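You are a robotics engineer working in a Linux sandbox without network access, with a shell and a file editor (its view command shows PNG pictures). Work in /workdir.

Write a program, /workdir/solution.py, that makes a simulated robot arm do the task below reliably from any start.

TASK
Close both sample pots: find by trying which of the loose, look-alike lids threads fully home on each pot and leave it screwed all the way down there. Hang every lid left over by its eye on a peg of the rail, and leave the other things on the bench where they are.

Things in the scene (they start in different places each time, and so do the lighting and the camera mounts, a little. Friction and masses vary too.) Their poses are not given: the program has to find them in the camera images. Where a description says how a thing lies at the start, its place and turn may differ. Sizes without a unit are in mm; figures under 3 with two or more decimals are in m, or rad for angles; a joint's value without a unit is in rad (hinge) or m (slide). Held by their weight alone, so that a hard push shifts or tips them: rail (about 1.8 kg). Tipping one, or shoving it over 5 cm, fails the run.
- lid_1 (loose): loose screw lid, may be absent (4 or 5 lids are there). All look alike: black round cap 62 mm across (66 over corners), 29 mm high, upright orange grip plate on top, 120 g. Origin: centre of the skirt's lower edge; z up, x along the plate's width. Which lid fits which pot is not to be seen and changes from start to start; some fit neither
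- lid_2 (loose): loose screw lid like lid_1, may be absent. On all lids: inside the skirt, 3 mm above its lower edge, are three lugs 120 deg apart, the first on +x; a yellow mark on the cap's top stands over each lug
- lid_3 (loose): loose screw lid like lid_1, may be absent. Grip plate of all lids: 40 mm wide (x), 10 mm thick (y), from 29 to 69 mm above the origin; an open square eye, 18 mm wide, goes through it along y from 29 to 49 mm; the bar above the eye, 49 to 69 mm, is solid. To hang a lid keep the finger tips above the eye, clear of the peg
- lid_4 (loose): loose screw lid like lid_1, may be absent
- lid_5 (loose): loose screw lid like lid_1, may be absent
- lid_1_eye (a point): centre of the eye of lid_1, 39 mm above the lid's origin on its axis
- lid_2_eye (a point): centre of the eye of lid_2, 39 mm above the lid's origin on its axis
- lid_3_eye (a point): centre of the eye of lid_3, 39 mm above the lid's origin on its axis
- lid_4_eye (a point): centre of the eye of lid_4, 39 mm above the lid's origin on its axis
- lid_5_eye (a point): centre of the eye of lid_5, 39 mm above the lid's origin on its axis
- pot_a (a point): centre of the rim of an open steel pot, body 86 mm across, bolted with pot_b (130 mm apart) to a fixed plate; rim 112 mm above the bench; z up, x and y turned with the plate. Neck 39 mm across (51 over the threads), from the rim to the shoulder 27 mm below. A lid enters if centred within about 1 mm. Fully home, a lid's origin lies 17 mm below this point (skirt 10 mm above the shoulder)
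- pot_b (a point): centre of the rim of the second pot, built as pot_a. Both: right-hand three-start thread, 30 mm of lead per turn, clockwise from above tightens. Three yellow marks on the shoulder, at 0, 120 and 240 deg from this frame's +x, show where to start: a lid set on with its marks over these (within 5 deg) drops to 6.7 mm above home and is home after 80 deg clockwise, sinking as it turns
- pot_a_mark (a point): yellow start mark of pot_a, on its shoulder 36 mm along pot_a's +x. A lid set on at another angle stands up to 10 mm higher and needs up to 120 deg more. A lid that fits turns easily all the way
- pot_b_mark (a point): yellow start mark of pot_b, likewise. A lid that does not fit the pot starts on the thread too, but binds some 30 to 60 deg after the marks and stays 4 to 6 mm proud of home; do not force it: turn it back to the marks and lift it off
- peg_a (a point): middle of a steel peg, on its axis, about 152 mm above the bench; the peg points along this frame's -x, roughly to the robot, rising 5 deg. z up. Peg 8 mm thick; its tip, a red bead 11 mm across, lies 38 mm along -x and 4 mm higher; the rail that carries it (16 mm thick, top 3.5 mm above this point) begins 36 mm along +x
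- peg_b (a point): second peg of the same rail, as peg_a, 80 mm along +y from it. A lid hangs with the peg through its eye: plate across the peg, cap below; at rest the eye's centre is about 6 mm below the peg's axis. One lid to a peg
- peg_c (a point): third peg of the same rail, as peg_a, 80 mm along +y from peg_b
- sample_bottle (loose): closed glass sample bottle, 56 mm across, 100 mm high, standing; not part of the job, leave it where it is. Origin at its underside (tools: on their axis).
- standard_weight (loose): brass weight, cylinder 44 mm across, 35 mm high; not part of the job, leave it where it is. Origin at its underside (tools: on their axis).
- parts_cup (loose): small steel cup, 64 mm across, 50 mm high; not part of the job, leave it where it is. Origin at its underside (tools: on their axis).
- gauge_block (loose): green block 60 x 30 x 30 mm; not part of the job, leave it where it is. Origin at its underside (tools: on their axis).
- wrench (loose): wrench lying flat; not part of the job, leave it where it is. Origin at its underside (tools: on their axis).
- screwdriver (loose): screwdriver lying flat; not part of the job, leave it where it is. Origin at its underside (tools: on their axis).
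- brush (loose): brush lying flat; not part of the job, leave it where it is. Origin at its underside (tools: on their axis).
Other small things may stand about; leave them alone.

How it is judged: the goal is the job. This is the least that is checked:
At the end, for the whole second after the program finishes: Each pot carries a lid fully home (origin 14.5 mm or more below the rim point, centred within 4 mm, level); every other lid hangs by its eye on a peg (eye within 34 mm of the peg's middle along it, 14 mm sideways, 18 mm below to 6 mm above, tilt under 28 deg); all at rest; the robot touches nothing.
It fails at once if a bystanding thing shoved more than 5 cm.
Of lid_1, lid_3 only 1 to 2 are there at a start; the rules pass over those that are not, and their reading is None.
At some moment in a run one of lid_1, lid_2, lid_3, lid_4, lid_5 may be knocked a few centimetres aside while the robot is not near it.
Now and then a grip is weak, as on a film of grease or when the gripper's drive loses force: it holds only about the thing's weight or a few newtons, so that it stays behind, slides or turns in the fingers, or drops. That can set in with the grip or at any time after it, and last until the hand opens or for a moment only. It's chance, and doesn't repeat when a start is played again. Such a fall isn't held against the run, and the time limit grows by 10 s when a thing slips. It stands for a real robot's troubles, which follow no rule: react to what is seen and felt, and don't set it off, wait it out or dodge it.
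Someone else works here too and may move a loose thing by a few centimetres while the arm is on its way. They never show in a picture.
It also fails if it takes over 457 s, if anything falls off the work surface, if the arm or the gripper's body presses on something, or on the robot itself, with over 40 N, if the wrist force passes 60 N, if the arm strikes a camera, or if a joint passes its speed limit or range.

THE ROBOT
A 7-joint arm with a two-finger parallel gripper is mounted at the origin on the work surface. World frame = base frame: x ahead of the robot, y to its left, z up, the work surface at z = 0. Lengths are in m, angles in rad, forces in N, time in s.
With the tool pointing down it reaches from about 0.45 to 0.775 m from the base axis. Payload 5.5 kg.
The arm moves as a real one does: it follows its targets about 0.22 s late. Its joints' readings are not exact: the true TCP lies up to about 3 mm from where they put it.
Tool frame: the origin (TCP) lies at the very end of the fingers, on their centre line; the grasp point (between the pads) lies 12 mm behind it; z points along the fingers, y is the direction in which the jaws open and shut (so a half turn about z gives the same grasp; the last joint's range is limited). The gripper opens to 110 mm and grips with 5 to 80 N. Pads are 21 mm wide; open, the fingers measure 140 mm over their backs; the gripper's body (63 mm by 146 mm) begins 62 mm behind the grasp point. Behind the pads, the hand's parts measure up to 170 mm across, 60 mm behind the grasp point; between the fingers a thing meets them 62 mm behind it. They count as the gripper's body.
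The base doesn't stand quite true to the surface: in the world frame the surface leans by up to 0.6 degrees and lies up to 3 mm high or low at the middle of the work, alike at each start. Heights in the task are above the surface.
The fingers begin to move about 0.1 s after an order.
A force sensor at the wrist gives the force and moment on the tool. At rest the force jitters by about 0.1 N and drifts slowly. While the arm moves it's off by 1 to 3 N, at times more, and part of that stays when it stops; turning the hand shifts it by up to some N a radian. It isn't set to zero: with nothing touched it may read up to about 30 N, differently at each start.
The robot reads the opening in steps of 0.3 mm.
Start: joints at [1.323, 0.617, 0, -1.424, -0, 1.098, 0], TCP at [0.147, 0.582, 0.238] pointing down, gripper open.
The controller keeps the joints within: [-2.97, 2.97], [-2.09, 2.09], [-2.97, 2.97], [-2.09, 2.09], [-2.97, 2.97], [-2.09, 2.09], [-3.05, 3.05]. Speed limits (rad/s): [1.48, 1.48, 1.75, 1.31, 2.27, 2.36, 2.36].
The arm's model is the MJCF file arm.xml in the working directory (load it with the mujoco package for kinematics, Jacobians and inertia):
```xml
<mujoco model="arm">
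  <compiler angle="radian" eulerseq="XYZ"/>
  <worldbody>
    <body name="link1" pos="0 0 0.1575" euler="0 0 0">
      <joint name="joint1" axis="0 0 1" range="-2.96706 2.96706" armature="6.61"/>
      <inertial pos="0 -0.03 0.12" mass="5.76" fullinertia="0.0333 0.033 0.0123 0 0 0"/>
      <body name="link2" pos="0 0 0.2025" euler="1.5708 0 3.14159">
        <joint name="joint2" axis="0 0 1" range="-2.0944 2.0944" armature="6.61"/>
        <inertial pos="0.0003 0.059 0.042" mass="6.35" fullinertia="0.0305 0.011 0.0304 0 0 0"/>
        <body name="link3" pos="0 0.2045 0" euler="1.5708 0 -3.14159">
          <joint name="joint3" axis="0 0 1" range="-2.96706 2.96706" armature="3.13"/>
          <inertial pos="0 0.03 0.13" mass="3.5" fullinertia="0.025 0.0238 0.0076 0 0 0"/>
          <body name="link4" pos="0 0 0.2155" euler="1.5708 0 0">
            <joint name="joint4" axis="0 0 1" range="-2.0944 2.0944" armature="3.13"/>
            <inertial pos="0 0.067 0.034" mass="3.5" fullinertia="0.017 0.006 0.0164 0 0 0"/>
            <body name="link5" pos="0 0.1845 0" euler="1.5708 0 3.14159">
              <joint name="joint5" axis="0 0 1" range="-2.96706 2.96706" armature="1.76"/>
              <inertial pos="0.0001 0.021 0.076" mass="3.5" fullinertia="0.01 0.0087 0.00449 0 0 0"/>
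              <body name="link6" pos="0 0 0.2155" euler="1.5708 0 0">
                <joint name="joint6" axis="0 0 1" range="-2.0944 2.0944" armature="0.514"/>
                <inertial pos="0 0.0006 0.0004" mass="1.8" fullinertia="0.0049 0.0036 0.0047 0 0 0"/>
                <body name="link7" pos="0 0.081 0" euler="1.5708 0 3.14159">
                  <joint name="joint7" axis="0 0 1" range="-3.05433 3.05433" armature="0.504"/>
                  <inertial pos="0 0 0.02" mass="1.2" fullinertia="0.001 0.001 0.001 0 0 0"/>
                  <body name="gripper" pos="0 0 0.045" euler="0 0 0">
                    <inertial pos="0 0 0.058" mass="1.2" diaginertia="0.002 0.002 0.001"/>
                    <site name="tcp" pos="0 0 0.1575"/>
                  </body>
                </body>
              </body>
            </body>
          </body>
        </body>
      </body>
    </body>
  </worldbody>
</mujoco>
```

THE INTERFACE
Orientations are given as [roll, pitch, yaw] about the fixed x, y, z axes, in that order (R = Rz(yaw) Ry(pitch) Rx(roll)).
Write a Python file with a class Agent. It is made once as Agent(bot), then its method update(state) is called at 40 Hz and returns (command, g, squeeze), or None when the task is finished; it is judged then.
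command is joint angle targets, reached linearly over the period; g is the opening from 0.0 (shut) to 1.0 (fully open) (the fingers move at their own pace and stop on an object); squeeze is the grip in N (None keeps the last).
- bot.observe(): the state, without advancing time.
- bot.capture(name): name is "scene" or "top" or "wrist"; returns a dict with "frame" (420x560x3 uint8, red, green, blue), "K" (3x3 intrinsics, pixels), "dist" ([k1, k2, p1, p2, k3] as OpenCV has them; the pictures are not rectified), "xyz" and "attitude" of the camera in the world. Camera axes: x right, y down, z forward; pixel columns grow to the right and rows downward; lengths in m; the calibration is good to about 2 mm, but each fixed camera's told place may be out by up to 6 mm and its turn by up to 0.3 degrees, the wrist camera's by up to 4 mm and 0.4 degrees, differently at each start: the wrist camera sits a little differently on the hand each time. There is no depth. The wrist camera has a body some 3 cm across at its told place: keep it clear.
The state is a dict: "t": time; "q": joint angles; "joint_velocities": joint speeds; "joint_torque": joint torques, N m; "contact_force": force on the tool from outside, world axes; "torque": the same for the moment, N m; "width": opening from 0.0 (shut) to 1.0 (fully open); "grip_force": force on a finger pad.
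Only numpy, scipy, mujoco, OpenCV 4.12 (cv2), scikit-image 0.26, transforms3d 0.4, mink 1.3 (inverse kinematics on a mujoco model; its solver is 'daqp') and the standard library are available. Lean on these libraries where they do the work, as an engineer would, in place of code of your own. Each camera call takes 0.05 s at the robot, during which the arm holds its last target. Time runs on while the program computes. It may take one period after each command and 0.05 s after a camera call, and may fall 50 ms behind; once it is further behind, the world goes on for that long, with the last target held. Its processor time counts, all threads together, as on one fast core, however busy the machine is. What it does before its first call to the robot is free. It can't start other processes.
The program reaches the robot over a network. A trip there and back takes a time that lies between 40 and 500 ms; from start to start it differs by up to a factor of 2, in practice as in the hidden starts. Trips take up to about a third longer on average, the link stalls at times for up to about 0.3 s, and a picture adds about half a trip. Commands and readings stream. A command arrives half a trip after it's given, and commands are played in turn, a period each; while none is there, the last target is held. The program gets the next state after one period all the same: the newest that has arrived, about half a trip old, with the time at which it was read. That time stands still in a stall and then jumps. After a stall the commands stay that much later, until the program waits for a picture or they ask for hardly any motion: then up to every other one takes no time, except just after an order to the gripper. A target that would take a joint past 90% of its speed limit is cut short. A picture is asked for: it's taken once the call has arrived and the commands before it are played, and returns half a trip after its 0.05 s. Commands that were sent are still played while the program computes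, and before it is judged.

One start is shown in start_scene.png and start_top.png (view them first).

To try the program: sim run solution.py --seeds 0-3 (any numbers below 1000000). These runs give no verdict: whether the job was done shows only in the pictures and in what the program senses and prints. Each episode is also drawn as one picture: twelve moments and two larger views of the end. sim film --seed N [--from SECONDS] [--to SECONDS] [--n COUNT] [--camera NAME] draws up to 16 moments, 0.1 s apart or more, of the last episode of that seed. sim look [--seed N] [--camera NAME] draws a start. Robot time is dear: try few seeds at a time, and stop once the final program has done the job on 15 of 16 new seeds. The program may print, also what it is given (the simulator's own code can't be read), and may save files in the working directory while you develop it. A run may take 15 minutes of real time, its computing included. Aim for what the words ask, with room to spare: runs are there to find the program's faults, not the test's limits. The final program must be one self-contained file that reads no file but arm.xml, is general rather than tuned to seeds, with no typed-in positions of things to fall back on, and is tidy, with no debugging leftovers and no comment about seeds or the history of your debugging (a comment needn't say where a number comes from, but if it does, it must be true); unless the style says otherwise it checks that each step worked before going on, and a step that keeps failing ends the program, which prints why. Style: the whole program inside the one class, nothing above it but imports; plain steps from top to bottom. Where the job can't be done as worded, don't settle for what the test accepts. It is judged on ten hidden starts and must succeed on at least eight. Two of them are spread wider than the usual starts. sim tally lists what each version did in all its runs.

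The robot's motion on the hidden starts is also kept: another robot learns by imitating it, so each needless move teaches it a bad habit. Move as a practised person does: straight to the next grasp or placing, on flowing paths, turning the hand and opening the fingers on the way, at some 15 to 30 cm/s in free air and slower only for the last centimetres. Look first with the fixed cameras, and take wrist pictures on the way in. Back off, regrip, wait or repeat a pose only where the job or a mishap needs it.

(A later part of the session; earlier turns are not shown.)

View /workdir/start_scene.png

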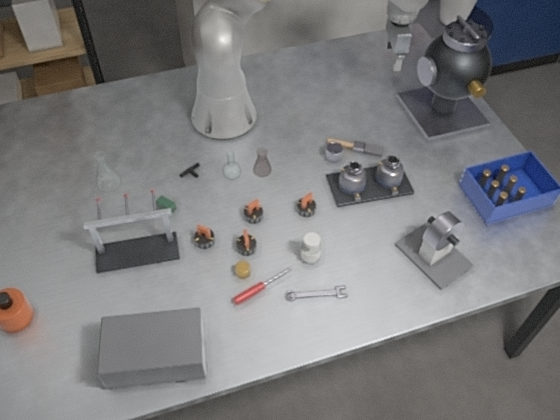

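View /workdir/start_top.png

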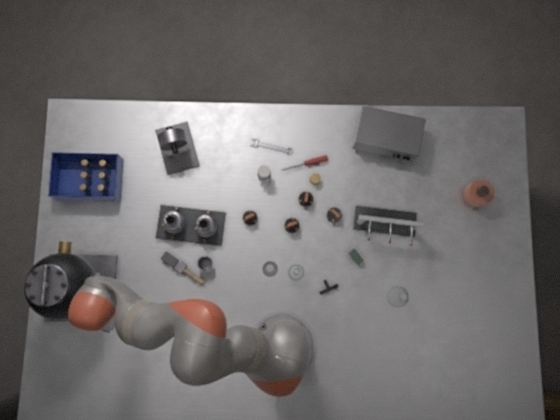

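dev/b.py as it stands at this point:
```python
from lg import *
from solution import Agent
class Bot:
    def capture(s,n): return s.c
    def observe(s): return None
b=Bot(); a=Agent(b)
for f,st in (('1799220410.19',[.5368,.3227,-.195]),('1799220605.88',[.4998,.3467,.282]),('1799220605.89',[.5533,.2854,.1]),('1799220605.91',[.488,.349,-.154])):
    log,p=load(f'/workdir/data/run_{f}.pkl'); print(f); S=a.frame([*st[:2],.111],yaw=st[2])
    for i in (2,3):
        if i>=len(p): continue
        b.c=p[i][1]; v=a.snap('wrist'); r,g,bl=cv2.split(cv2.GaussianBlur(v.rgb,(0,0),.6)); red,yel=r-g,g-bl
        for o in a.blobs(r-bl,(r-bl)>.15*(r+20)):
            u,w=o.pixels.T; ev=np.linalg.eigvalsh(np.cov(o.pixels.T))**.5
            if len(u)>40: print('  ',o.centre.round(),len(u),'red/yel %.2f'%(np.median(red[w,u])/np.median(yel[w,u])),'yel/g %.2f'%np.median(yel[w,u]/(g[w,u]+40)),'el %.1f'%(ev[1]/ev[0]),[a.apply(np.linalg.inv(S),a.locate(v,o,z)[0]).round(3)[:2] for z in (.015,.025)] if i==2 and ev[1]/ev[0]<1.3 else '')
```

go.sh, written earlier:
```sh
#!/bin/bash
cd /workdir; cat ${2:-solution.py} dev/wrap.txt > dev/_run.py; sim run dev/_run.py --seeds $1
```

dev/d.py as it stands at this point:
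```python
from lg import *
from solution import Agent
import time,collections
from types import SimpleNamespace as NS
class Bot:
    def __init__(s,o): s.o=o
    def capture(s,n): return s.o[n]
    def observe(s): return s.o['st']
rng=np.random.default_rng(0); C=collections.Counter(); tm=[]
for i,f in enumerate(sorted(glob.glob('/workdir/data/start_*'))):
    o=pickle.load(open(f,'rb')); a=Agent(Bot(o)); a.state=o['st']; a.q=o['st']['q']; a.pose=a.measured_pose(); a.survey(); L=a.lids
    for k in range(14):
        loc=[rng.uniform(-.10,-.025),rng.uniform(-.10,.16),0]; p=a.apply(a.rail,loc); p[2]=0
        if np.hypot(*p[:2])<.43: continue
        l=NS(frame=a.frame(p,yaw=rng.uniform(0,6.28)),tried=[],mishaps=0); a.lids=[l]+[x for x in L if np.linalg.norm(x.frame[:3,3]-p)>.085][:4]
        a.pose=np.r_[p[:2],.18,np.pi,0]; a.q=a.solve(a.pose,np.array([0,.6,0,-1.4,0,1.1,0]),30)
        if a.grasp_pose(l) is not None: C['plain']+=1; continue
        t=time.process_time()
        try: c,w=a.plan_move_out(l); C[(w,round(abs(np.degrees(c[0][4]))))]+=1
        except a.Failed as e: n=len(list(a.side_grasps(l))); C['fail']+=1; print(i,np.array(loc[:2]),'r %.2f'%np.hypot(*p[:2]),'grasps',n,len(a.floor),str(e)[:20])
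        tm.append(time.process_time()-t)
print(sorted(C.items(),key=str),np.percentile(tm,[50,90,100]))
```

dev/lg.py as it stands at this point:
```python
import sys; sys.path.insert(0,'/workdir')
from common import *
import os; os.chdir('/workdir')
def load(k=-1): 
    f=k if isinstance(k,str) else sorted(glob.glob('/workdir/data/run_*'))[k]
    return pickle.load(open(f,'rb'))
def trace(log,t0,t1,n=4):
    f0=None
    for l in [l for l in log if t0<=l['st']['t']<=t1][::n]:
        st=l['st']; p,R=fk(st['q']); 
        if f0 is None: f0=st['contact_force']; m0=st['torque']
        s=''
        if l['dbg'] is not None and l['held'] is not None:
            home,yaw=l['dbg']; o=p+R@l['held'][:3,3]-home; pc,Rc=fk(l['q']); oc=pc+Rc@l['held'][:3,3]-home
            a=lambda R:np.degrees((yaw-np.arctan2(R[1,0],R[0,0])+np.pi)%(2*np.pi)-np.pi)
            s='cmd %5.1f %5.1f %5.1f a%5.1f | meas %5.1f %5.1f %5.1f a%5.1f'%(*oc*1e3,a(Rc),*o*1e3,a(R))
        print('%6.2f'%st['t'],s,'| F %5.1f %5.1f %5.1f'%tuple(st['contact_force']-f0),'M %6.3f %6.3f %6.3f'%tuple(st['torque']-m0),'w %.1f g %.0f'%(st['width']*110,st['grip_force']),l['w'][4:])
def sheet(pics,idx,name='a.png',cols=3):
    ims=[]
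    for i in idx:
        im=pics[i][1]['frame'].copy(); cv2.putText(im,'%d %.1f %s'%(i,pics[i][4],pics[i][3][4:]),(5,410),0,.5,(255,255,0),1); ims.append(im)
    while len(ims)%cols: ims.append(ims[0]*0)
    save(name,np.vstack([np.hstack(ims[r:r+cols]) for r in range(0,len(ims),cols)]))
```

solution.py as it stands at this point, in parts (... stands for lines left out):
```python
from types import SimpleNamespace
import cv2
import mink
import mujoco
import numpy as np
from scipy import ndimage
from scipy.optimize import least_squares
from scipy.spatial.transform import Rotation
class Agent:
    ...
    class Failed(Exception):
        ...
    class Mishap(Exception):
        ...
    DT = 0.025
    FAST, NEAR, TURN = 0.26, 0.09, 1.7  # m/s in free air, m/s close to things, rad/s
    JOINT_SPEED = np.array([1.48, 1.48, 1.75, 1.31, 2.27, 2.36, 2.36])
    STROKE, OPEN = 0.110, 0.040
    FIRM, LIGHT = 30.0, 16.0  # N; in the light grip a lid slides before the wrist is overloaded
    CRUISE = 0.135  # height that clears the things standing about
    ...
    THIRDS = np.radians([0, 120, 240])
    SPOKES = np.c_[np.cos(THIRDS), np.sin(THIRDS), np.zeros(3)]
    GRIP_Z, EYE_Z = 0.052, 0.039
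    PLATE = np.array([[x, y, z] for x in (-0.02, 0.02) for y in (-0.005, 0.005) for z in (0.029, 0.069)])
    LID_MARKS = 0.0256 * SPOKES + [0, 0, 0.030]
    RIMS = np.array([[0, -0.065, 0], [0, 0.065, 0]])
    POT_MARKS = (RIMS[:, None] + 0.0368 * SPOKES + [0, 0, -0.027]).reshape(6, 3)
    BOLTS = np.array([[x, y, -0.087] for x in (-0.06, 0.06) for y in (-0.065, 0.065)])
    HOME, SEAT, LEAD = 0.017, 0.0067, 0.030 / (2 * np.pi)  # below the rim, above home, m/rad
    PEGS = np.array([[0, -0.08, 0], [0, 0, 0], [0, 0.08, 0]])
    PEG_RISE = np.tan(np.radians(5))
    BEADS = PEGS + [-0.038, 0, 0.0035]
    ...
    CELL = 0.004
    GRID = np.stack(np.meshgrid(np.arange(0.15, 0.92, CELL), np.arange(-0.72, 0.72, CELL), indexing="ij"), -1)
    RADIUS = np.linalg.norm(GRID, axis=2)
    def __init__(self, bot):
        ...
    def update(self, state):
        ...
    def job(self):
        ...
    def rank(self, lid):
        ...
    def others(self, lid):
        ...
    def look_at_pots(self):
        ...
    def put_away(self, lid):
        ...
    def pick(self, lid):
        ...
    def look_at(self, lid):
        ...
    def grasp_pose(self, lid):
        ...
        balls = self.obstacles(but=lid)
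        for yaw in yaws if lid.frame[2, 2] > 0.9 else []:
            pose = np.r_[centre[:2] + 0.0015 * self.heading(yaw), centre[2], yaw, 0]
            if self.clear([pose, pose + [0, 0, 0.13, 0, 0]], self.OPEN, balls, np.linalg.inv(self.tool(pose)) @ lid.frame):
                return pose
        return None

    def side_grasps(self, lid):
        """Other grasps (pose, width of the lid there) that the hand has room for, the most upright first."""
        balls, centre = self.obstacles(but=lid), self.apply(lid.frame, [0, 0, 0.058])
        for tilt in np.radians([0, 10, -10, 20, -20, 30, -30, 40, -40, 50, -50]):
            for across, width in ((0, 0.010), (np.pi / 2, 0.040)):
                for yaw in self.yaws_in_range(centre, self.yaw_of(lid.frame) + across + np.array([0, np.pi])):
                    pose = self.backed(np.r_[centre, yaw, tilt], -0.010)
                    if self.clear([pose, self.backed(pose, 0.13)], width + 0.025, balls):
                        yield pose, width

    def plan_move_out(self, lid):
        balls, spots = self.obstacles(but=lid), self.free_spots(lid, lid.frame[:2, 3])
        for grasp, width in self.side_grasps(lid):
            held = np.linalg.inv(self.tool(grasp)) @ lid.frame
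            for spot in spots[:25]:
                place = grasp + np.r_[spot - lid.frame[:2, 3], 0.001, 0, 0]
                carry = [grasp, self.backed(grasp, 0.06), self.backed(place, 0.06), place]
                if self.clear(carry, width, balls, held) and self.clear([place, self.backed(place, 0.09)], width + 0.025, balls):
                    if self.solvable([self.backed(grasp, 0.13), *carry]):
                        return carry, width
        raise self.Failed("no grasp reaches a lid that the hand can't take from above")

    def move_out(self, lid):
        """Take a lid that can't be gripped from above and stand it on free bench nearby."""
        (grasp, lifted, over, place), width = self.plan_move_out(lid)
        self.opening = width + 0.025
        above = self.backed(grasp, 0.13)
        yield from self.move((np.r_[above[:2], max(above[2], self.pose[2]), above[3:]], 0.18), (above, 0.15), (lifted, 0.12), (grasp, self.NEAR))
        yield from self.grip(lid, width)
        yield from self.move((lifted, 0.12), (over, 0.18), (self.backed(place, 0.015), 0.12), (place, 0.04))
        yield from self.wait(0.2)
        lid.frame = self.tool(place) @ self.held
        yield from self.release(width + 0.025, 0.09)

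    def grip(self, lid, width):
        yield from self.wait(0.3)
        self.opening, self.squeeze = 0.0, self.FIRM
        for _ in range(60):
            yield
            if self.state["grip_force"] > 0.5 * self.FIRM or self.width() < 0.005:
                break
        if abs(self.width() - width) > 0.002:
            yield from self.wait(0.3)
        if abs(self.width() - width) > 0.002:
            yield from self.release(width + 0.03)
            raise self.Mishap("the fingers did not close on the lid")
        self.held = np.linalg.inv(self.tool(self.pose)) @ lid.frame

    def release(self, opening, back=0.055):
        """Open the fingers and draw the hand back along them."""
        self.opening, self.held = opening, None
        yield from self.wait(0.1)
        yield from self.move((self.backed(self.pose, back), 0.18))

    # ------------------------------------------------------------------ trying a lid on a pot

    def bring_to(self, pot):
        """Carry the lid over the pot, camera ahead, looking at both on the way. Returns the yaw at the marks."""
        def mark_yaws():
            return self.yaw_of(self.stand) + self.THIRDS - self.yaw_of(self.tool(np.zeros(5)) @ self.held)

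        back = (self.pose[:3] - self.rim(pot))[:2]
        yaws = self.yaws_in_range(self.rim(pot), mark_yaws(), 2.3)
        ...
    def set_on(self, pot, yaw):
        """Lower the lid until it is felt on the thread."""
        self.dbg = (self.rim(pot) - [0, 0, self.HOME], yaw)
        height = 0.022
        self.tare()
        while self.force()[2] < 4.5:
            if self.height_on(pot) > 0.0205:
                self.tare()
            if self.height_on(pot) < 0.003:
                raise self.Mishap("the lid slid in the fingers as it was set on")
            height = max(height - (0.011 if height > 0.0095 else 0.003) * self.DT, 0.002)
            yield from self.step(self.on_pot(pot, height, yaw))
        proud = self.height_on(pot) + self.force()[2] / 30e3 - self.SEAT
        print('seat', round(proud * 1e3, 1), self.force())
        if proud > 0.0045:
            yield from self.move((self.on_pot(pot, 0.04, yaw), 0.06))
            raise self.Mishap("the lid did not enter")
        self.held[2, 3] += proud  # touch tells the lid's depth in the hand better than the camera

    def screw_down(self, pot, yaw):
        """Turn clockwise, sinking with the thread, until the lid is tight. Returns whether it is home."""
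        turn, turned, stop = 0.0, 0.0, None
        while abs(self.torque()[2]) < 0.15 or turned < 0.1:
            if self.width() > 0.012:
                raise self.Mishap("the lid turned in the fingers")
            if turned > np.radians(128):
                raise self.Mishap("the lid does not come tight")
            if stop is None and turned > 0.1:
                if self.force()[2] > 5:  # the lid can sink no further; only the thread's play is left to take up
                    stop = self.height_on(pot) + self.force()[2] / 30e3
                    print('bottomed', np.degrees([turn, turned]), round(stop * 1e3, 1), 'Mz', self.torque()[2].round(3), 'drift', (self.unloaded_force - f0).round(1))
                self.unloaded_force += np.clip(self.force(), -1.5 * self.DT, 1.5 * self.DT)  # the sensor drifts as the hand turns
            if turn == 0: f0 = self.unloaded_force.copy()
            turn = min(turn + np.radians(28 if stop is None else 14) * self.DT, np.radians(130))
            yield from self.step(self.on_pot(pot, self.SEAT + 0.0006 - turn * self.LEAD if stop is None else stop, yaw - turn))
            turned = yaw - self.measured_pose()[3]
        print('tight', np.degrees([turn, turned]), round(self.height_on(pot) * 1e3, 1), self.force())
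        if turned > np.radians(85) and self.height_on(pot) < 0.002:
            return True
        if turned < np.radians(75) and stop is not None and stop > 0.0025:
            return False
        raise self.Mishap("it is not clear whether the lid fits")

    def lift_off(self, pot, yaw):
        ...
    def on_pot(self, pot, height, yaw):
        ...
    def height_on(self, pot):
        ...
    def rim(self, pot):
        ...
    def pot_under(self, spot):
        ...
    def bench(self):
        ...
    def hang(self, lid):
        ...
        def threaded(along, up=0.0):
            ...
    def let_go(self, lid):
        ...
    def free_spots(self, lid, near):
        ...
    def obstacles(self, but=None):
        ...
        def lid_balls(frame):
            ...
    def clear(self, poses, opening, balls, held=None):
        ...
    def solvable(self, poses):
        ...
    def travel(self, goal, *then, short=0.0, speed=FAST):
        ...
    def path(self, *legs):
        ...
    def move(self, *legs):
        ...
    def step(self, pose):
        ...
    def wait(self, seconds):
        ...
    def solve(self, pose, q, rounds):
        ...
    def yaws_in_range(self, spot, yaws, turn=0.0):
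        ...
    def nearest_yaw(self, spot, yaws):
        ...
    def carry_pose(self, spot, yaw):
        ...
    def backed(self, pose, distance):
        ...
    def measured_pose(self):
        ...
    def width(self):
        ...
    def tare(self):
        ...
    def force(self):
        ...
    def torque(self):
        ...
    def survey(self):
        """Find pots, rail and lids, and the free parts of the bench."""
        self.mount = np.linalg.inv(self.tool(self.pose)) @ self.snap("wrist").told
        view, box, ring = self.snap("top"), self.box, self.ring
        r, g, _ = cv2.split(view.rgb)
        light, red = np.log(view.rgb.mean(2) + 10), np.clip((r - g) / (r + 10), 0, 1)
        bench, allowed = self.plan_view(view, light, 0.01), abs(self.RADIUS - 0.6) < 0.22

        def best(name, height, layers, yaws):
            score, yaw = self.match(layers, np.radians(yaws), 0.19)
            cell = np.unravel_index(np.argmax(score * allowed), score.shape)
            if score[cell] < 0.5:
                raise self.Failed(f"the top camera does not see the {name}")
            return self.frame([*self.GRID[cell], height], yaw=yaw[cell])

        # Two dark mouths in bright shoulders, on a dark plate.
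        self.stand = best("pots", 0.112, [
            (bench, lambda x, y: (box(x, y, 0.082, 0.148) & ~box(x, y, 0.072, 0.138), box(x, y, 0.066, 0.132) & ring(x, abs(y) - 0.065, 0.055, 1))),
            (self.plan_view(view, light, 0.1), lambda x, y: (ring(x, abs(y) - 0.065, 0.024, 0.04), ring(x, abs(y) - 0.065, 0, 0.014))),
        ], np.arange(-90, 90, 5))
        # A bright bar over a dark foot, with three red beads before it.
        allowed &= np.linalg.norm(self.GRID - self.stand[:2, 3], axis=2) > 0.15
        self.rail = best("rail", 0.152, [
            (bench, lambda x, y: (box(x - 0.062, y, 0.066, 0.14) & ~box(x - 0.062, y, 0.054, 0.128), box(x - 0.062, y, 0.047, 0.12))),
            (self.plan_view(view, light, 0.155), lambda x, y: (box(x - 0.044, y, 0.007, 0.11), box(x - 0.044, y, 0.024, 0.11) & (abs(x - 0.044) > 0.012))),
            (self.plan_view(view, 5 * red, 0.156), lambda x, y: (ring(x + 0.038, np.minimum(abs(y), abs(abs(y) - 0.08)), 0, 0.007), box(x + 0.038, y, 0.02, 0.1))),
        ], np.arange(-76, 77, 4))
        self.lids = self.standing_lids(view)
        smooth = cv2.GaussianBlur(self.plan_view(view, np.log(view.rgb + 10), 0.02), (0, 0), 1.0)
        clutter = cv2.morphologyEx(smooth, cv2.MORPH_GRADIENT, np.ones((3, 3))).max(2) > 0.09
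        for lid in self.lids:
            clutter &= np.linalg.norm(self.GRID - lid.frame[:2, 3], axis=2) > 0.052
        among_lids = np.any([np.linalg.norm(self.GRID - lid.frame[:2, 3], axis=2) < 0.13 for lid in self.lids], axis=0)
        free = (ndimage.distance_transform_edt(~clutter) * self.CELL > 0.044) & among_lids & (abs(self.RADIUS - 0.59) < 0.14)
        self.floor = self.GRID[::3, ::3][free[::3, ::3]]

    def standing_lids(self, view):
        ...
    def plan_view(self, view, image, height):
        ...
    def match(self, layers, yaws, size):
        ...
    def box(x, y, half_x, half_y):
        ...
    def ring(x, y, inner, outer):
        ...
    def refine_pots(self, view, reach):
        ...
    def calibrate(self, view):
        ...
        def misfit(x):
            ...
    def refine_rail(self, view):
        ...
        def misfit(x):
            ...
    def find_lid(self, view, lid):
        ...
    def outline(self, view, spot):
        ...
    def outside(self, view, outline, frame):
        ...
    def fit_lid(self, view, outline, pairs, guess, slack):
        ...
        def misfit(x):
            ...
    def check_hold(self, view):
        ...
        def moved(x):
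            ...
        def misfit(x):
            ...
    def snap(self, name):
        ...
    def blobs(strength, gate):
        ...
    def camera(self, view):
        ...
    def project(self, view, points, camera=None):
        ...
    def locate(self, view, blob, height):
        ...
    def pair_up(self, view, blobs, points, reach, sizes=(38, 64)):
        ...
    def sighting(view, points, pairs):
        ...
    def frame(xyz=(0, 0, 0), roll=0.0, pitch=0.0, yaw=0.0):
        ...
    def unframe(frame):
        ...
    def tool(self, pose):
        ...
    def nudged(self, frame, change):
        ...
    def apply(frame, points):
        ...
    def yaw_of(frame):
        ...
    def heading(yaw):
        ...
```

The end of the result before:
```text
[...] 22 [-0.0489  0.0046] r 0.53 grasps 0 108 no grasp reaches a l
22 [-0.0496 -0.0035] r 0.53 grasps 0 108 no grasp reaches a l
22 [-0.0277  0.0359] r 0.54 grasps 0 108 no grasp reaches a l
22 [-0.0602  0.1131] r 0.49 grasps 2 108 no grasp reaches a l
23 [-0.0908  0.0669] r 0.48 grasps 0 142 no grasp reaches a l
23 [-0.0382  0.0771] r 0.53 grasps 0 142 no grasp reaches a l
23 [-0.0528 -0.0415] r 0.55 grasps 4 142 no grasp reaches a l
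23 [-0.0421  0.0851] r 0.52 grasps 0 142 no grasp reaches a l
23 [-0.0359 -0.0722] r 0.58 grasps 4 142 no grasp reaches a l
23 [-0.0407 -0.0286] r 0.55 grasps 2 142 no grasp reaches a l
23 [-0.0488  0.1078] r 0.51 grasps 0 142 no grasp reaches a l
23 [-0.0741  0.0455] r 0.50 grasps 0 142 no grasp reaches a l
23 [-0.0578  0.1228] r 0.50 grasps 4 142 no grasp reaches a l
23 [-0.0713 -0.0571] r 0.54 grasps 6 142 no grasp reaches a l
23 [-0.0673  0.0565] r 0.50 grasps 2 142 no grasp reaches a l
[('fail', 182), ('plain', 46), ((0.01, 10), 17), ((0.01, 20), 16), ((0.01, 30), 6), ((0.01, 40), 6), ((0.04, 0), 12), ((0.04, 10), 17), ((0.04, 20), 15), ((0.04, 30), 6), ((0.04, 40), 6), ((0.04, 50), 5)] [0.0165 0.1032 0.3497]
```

```bash
cd /workdir; cat > dev/ed.py <<'E'
class Ed:
    def __init__(s): s.s=open('/workdir/solution.py').read()
    def rep(s,a,b):
        assert s.s.count(a)>=1,a
        s.s=s.s.replace(a,b)
    def between(s,a,b,new):
        i=s.s.index(a); j=s.s.index(b,i); s.s=s.s[:i]+new+s.s[j:]
    def save(s): open('/workdir/solution.py','w').write(s.s)
E
cd dev; python - <<'E'
from ed import Ed
e=Ed()
e.between("    def side_grasps","    def grip(",'''    def side_grasps(self, lid):
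        """Other grasps (pose, width of the lid there) that the hand has room for, the easiest first."""
        bar, cap, axis = self.apply(lid.frame, [0, 0, 0.06]), self.apply(lid.frame, [0, 0, 0.015]), lid.frame[:3, 2]
        options = []  # (awkwardness, point between the pads, yaws, tilt in degrees, width)
        if axis[2] > 0.9:
            cap[2] += 0.009
            for tilt in range(-50, 51, 10):
                options.append((abs(tilt), bar, self.yaw_of(lid.frame) + np.array([0, np.pi]), tilt, 0.010))
                options.append((abs(tilt) + 1, bar, self.yaw_of(lid.frame) + np.array([0.5, 1.5]) * np.pi, tilt, 0.040))
            options += [(abs(tilt) + 25, cap, np.arange(16) * np.pi / 8, tilt, 0.064) for tilt in range(-35, 36, 7)]
        else:  # toppled: take it by the cap, leaning in from the side of the plate
            for tilt in (40, 30, 50, 20, 10, 0):
                options.append((len(options), cap, [np.arctan2(axis[1], axis[0])], -tilt, 0.064))
                options.append((len(options), cap, [np.arctan2(-axis[1], -axis[0])], tilt, 0.064))
        balls = self.obstacles(but=lid)
        for _, centre, yaws, tilt, width in sorted(options, key=lambda option: option[0]):
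            for yaw in self.yaws_in_range(centre, yaws):
                pose = self.backed(np.r_[centre, yaw, np.radians(tilt)], -0.008)
                if self.clear([pose, pose], width + 0.022, balls):
                    yield pose, width

    def plan_move_out(self, lid):
        """Poses that bring the hand in to the lid, those that carry it to a free spot, and its width in the jaws."""
        balls, spots = self.obstacles(but=lid), self.free_spots(lid, lid.frame[:2, 3])[:60:2]
        for grasp, width in self.side_grasps(lid):
            held = np.linalg.inv(self.tool(grasp)) @ lid.frame
            level = np.arctan2(held[0, 2], -held[2, 2])
            tilt = np.clip(0, level - 0.45, level + 0.45)  # let go within this tilt, a lid falls flat
            for draw in (0.045 * np.tan(abs(grasp[4])), 0.05, 0.09):
                drawn = np.r_[grasp[:2] - np.sign(grasp[4]) * draw * self.heading(grasp[3]), grasp[2] + 0.045, grasp[3], tilt]
                entry = drawn if lid.frame[2, 2] > 0.9 else self.backed(grasp, 0.07)
                way_in = [np.r_[entry[:2], self.pose[2], entry[3], drawn[4]], entry, grasp]
                if not (self.clear(way_in, width + 0.022, balls) and self.clear([grasp, drawn], width, balls, held)):
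                    continue
                for lift in (0.0, 0.085):
                    for spot in spots:
                        place = np.r_[0, 0, 0, grasp[3], tilt]
                        skirt = self.apply(self.tool(place) @ held, [0, 0, 0]) - [0, 0, 0.033 * np.sin(abs(level - tilt))]
                        place[:3] = np.r_[spot, self.bench() + 0.001] - skirt
                        carry = [grasp, drawn, drawn + [0, 0, lift, 0, 0], place + [0, 0, 0.04 + lift, 0, 0], place]
                        if self.clear([self.backed(place, 0.075), place], width + 0.022, balls) and self.clear(carry[1:], width, balls, held):
                            if self.solvable(way_in + carry[1:]):
                                return way_in, carry[1:], width
        raise self.Failed("a lid lies where the hand can't get at it")

    def move_out(self, lid):
        """Take a lid that can't be gripped from above and stand it on free bench nearby."""
        (high, entry, grasp), (*carry, place), width = self.plan_move_out(lid)
        self.opening = width + 0.022
        yield from self.move((high, 0.2), (entry, 0.15), (grasp, 0.07))
        yield from self.grip(lid, width)
        yield from self.move((carry[0], 0.08), *[(pose, 0.16) for pose in carry[1:]], (place + [0, 0, 0.012, 0, 0], 0.12), (place, 0.04))
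        yield from self.wait(0.25)
        carried = self.tool(place) @ self.held
        lid.frame = self.frame([*carried[:2, 3], self.bench()], yaw=self.yaw_of(carried))
        yield from self.release(width + 0.022, 0.075)

''')
e.rep("if abs(self.width() - width) > 0.002:","if abs(self.width() - width) > 0.002 + 0.04 * width:")
e.rep("< 0.13 for lid in self.lids], axis=0)","< 0.14 for lid in self.lids], axis=0)")
e.rep("(abs(self.RADIUS - 0.59) < 0.14)","(abs(self.RADIUS - 0.585) < 0.15)")
e.rep("if proud > 0.0045:","if proud > 0.006:")
e.rep("""                self.unloaded_force += np.clip(self.force(), -1.5 * self.DT, 1.5 * self.DT)  # the sensor drifts as the hand turns
""","""                # The sensor drifts slowly as the hand turns.
                self.unloaded_force += np.clip(self.force(), -1.5 * self.DT, 1.5 * self.DT)
                self.unloaded_torque += np.clip(self.torque(), -0.03 * self.DT, 0.03 * self.DT)
""")
e.save()
E
sed -i 's/c,w=a.plan_move_out(l); C\[(w,round(abs(np.degrees(c\[0\]\[4\]))))\]/c,_,w=a.plan_move_out(l); C[(w,round(abs(np.degrees(c[2][4]))))]/' d.py; python d.py
```

```text
2 [-0.0301 -0.0701] r 0.61 grasps 8 357 a lid lies where the
2 [-0.0302 -0.0895] r 0.63 grasps 13 357 a lid lies where the
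2 [-0.0303 -0.0828] r 0.62 grasps 10 357 a lid lies where the
5 [-0.0258 -0.0524] r 0.58 grasps 0 273 a lid lies where the
6 [-0.0414  0.0262] r 0.60 grasps 0 251 a lid lies where the
8 [-0.0558  0.081 ] r 0.58 grasps 12 123 a lid lies where the
10 [-0.043  -0.0714] r 0.61 grasps 15 244 a lid lies where the
13 [-0.0452  0.0477] r 0.55 grasps 3 172 a lid lies where the
13 [-0.0826  0.0692] r 0.51 grasps 8 172 a lid lies where the
13 [-0.0353 -0.0296] r 0.57 grasps 3 172 a lid lies where the
13 [-0.0687  0.0003] r 0.53 grasps 4 172 a lid lies where the
13 [-0.0502  0.0717] r 0.54 grasps 11 172 a lid lies where the
13 [-0.0564  0.0913] r 0.53 grasps 18 172 a lid lies where the
16 [-0.0303 -0.0481] r 0.63 grasps 8 149 a lid lies where the
17 [-0.0538 -0.0295] r 0.60 grasps 3 146 a lid lies where the
17 [-0.0407  0.0209] r 0.61 grasps 11 146 a lid lies where the
17 [-0.0259  0.008 ] r 0.62 grasps 1 146 a lid lies where the
17 [-0.0413 -0.0294] r 0.61 grasps 1 146 a lid lies where the
17 [-0.0515 -0.0481] r 0.61 grasps 7 146 a lid lies where the
17 [-0.0364 -0.0329] r 0.62 grasps 5 146 a lid lies where the
18 [-0.0507  0.0863] r 0.64 grasps 6 360 a lid lies where the
19 [-0.0348  0.014 ] r 0.58 grasps 4 313 a lid lies where the
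20 [-0.0526 -0.0217] r 0.57 grasps 13 190 a lid lies where the
20 [-0.0627 -0.0513] r 0.58 grasps 34 190 a lid lies where the
20 [-0.0338  0.0429] r 0.54 grasps 3 190 a lid lies where the
20 [-0.0427 -0.0368] r 0.59 grasps 14 190 a lid lies where the
20 [-0.0506  0.0069] r 0.55 grasps 7 190 a lid lies where the
20 [-0.0355  0.0388] r 0.54 grasps 4 190 a lid lies where the
22 [-0.0574  0.0309] r 0.51 grasps 9 121 a lid lies where the
22 [-0.0496 -0.0035] r 0.53 grasps 6 121 a lid lies where the
22 [-0.0277  0.0359] r 0.54 grasps 4 121 a lid lies where the
[('fail', 31), ('plain', 46), ((0.01, 10), 26), ((0.01, 20), 22), ((0.01, 30), 19), ((0.01, 40), 21), ((0.01, 50), 7), ((0.04, 0), 19), ((0.04, 10), 22), ((0.04, 20), 31), ((0.04, 30), 20), ((0.04, 40), 22), ((0.04, 50), 9), ((0.064, 0), 1), ((0.064, 14), 11), ((0.064, 21), 11), ((0.064, 28), 10), ((0.064, 35), 5), ((0.064, 7), 1)] [0.0286 0.1247 3.5401]
```

```bash
cd /workdir; sed -i 's#cat ${2:-solution.py} dev/wrap.txt#cat solution.py $2 dev/wrap.txt#' dev/go.sh; dev/go.sh 4-5 dev/drop.txt | grep -v -E '^    (pots|rail|bottomed)'
```

```text
seed 4: ran (39.38 s, 0.84 s of it while the program computed)
  peaks (forces smoothed over 0.04 s; joint_speed as a share of its limit): {'wrist_N': 3.23, 'joint_speed': 0.78}
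  printed:
    lid [ 441.8374 -249.4833   -4.6055   -0.3416   -0.5206 -642.5491] [ 4.8386 -0.1519 -0.5823] 2 0.2
    DROP 15.6083 [ 0.3818 -0.283   0.0834  4.0698 -0.2485]
    lid [ 365.8115 -312.0495   -7.6742    1.2759   -0.5017 -335.2932] [ 0.8089 -6.7233 -3.651 ] 3 0.5
    DROP 23.8917 [0.4338 0.0261 0.1875 4.2668 0.0003]
    25 s: the lid slipped out of the fingers
    lid [362.8236  44.9459  -3.7302   5.4026  -0.1699 491.2738] [-81.6695 -27.6781   0.293 ] 0 3.91
    lid [ 357.4867   37.5798   -3.6693   -5.982     0.1491 1018.7012] [-87.0063 -35.0442   0.3539] 0 3.84
    28 s: the lid is not where it was expected
    lid [ 359.1337   39.1273   -3.5642   -8.0528    0.1698 1043.7757] [-85.3594 -33.4967   0.459 ] 0 4.24
    lid [ 357.5358   37.5771   -3.6739   -5.8862    0.1545 1017.8161] [-86.9572 -35.0469   0.3493] 0 3.81
    30 s: the lid is not where it was expected
    lid [ 359.1337   39.1273   -3.5642   -8.0528    0.1698 1043.7757] [-85.3594 -33.4967   0.459 ] 0 4.24
    lid [ 357.5017   37.0471   -3.6703   -5.3522    0.1308 1042.6482] [-86.9913 -35.5769   0.3529] 0 3.37
    33 s: the lid is not where it was expected
    lid [ 359.1301   39.2396   -3.5617   -8.2425    0.1707 1048.5435] [-85.3629 -33.3844   0.4614] 0 4.47
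    lid [ 357.503    37.5382   -3.6741   -5.8582    0.1547 1017.9496] [-86.99   -35.0858   0.3491] 0 3.82
    35 s: the lid is not where it was expected
    lid [ 359.1477   39.1322   -3.5605   -8.2182    0.1755 1042.23  ] [-85.3453 -33.4918   0.4627] 0 4.26
    lid [ 357.0192   36.4308   -3.6872   -5.4024    0.1102 1016.688 ] [-87.4738 -36.1932   0.336 ] 0 3.48
    38 s: the lid is not where it was expected
    Stopped: one lid keeps going wrong (the lid is not where it was expected)
    saved /workdir/data/run_1799221193.98_510d.pkl t 37.1583
seed 5: stopped at 28.67 s: the force at the wrist passed 60 N (28.67 s, 0.79 s of it while the program computed)
  peaks (forces smoothed over 0.04 s; joint_speed as a share of its limit): {'wrist_N': 62.58, 'joint_speed': 0.48}
  printed:
    lid [  457.6183   115.42      -3.2851     1.1562    -0.144  -2607.0431] [ 0.9246 -1.8816 -0.1267] 2 0.26
    hold 2 [-4.5949 -3.1577 -0.2141] pitch -5.5 [-0.4 -0.2  0.3  0. ] far 1.7
    9 s: the lid has shifted in the fingers
    DROP 9.3083 [ 0.4355  0.1513  0.1572  4.1343 -0.0958]
    lid [  474.4703   189.9976    -3.3788     1.2479    -0.3689 -1874.5377] [33.2022 36.0841 -0.493 ] 2 0.49
    hold 2 [-4.5908 -3.1425 -0.2491] pitch -5.5 [-0.4 -0.4  0.4  0.1] far 1.7
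    15 s: the lid has shifted in the fingers
    DROP 15.8333 [ 0.4355  0.1512  0.0675  4.1344 -0.0968]
    lid [  446.9183   161.1845    -3.2965     1.1737     0.017  -2170.1797] [ 6.2247  7.8828 -0.4108] 2 0.31
    DROP 21.35 [0.4483 0.1825 0.1866 4.1253 0.    ]
    22 s: the lid is not in its place in the hand
    lid [  485.6686   140.927     -3.2872     0.2811    -0.2004 -2364.4288] [ 34.9048 -58.8558  -0.4014] 1 0.16
    hold 2 [-4.6152 -3.2425 -0.5322] pitch -9.3 [-0.6 -0.4  0.5  0.1] far 1.0
    27 s: the lid has shifted in the fingers
    DROP 27.8667 [ 0.4715  0.1393  0.0828  4.1342 -0.1615]
seed 4 drawn, picture: /workdir/pics/film_35_4.png
seed 5 drawn, picture: /workdir/pics/film_35_5.png
2 run
```

```bash
cd /workdir; python - <<'E'
s=open('dev/wrap.txt').read()
s=s.replace("s.o.camera_fix.copy())); return c","s.o.camera_fix.copy())); _pk.dump(('p', s.o._pics[-1]), s.o._f); return c")
s=s.replace("        super().__init__(_Bot","        s._name = f'/workdir/data/run_{s._t0:.2f}_{_os.urandom(2).hex()}.pks'; s._f = open(s._name, 'wb', buffering=0); print(s._name)\n        super().__init__(_Bot")
s=s[:s.index("        if r is None:")]+"        _pk.dump(('l', s._log[-1]), s._f)\n        return r\n"
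open('dev/wrap.txt','w').write(s)
s=open('dev/lg.py').read()
s=s.replace("    return pickle.load(open(f,'rb'))","""    if not f.startswith('/'): f=glob.glob(f'/workdir/data/run_*{f}*')[0]
    if f.endswith('pkl'): return pickle.load(open(f,'rb'))
    o={'l':[],'p':[]}; h=open(f,'rb')
    try:
        while 1: k,v=pickle.load(h); o[k].append(v)
    except Exception: return o['l'],o['p']""")
open('dev/lg.py','w').write(s)
E
sim film --seed 5 --from 7.5 --to 28.6 --n 16 --camera wrist; cd dev; python -c "
from lg import *
log,p=load('510d'); sheet(p,range(3,9))"
```

View /workdir/pics/a.png

View /workdir/pics/part_5_0.png

```text
picture: /workdir/pics/part_1_5.png
```

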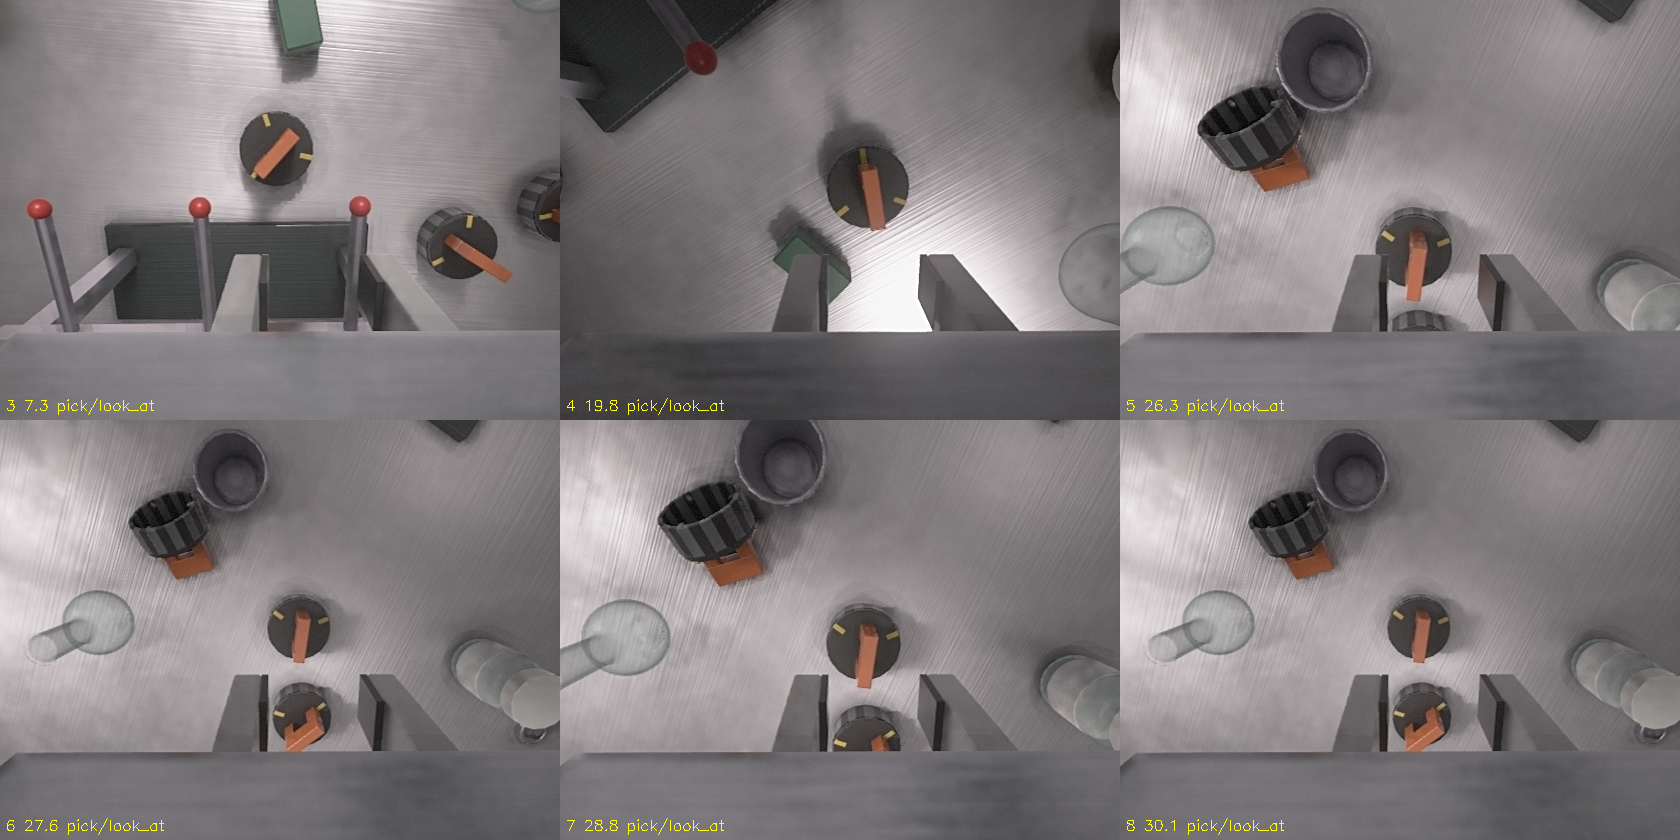

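```text
The path /workdir/pics/part_5_0.png does not exist. Please provide a valid path.
```

View /workdir/pics/part_1_5.png

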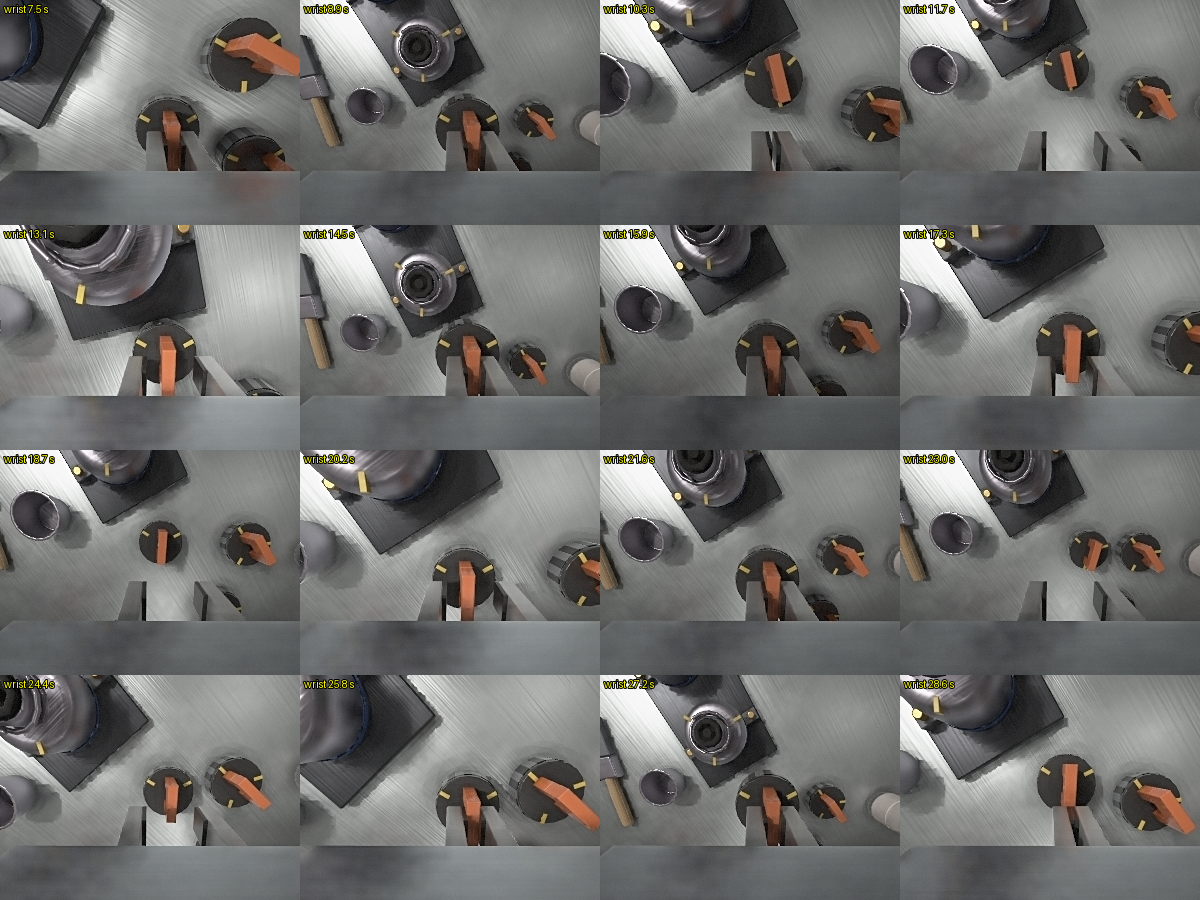

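```bash
cd /workdir/dev; cat > b.py <<'E'
from lg import *
from solution import Agent
class Bot:
    def capture(s,n): return s.c
    def observe(s): return None
b=Bot(); a=Agent(b); T=[]
for f in ('220410.19','220605.91','220862.67'):
    log,p=load(f); b.c=p[0][1]; pp,R=fk(log[0]['st']['q']); H=np.eye(4); H[:3,:3]=R; H[:3,3]=pp; a.mount=np.linalg.inv(H)@a.snap('wrist').told
    for k,x in enumerate(p):
        if x[5] is None: continue
        b.c=x[1]; v=a.snap('wrist'); held=log[x[2]+1]['held']; a.camera_fix=x[6]
        if held is None: continue
        g=v.told@np.linalg.inv(a.mount)@held; s=np.sign(held[0,0]); u,w=a.project(v,a.apply(g,[-.02*s,0,.069])); u0,w0=int(u),int(w)
        im=cv2.resize(np.clip(v.rgb[w0-30:w0+20,u0-20:u0+20]*1.4,0,255).astype('u1'),None,fx=6,fy=6,interpolation=cv2.INTER_NEAREST)
        y=int((w-w0+30.5)*6); cv2.line(im,(0,y),(50,y),(0,255,0),1); T.append(im)
while len(T)%6: T.append(T[0]*0)
save('a.png',np.vstack([np.hstack(T[i:i+6]) for i in range(0,len(T),6)]))
E
python b.py
```

View /workdir/pics/a.png

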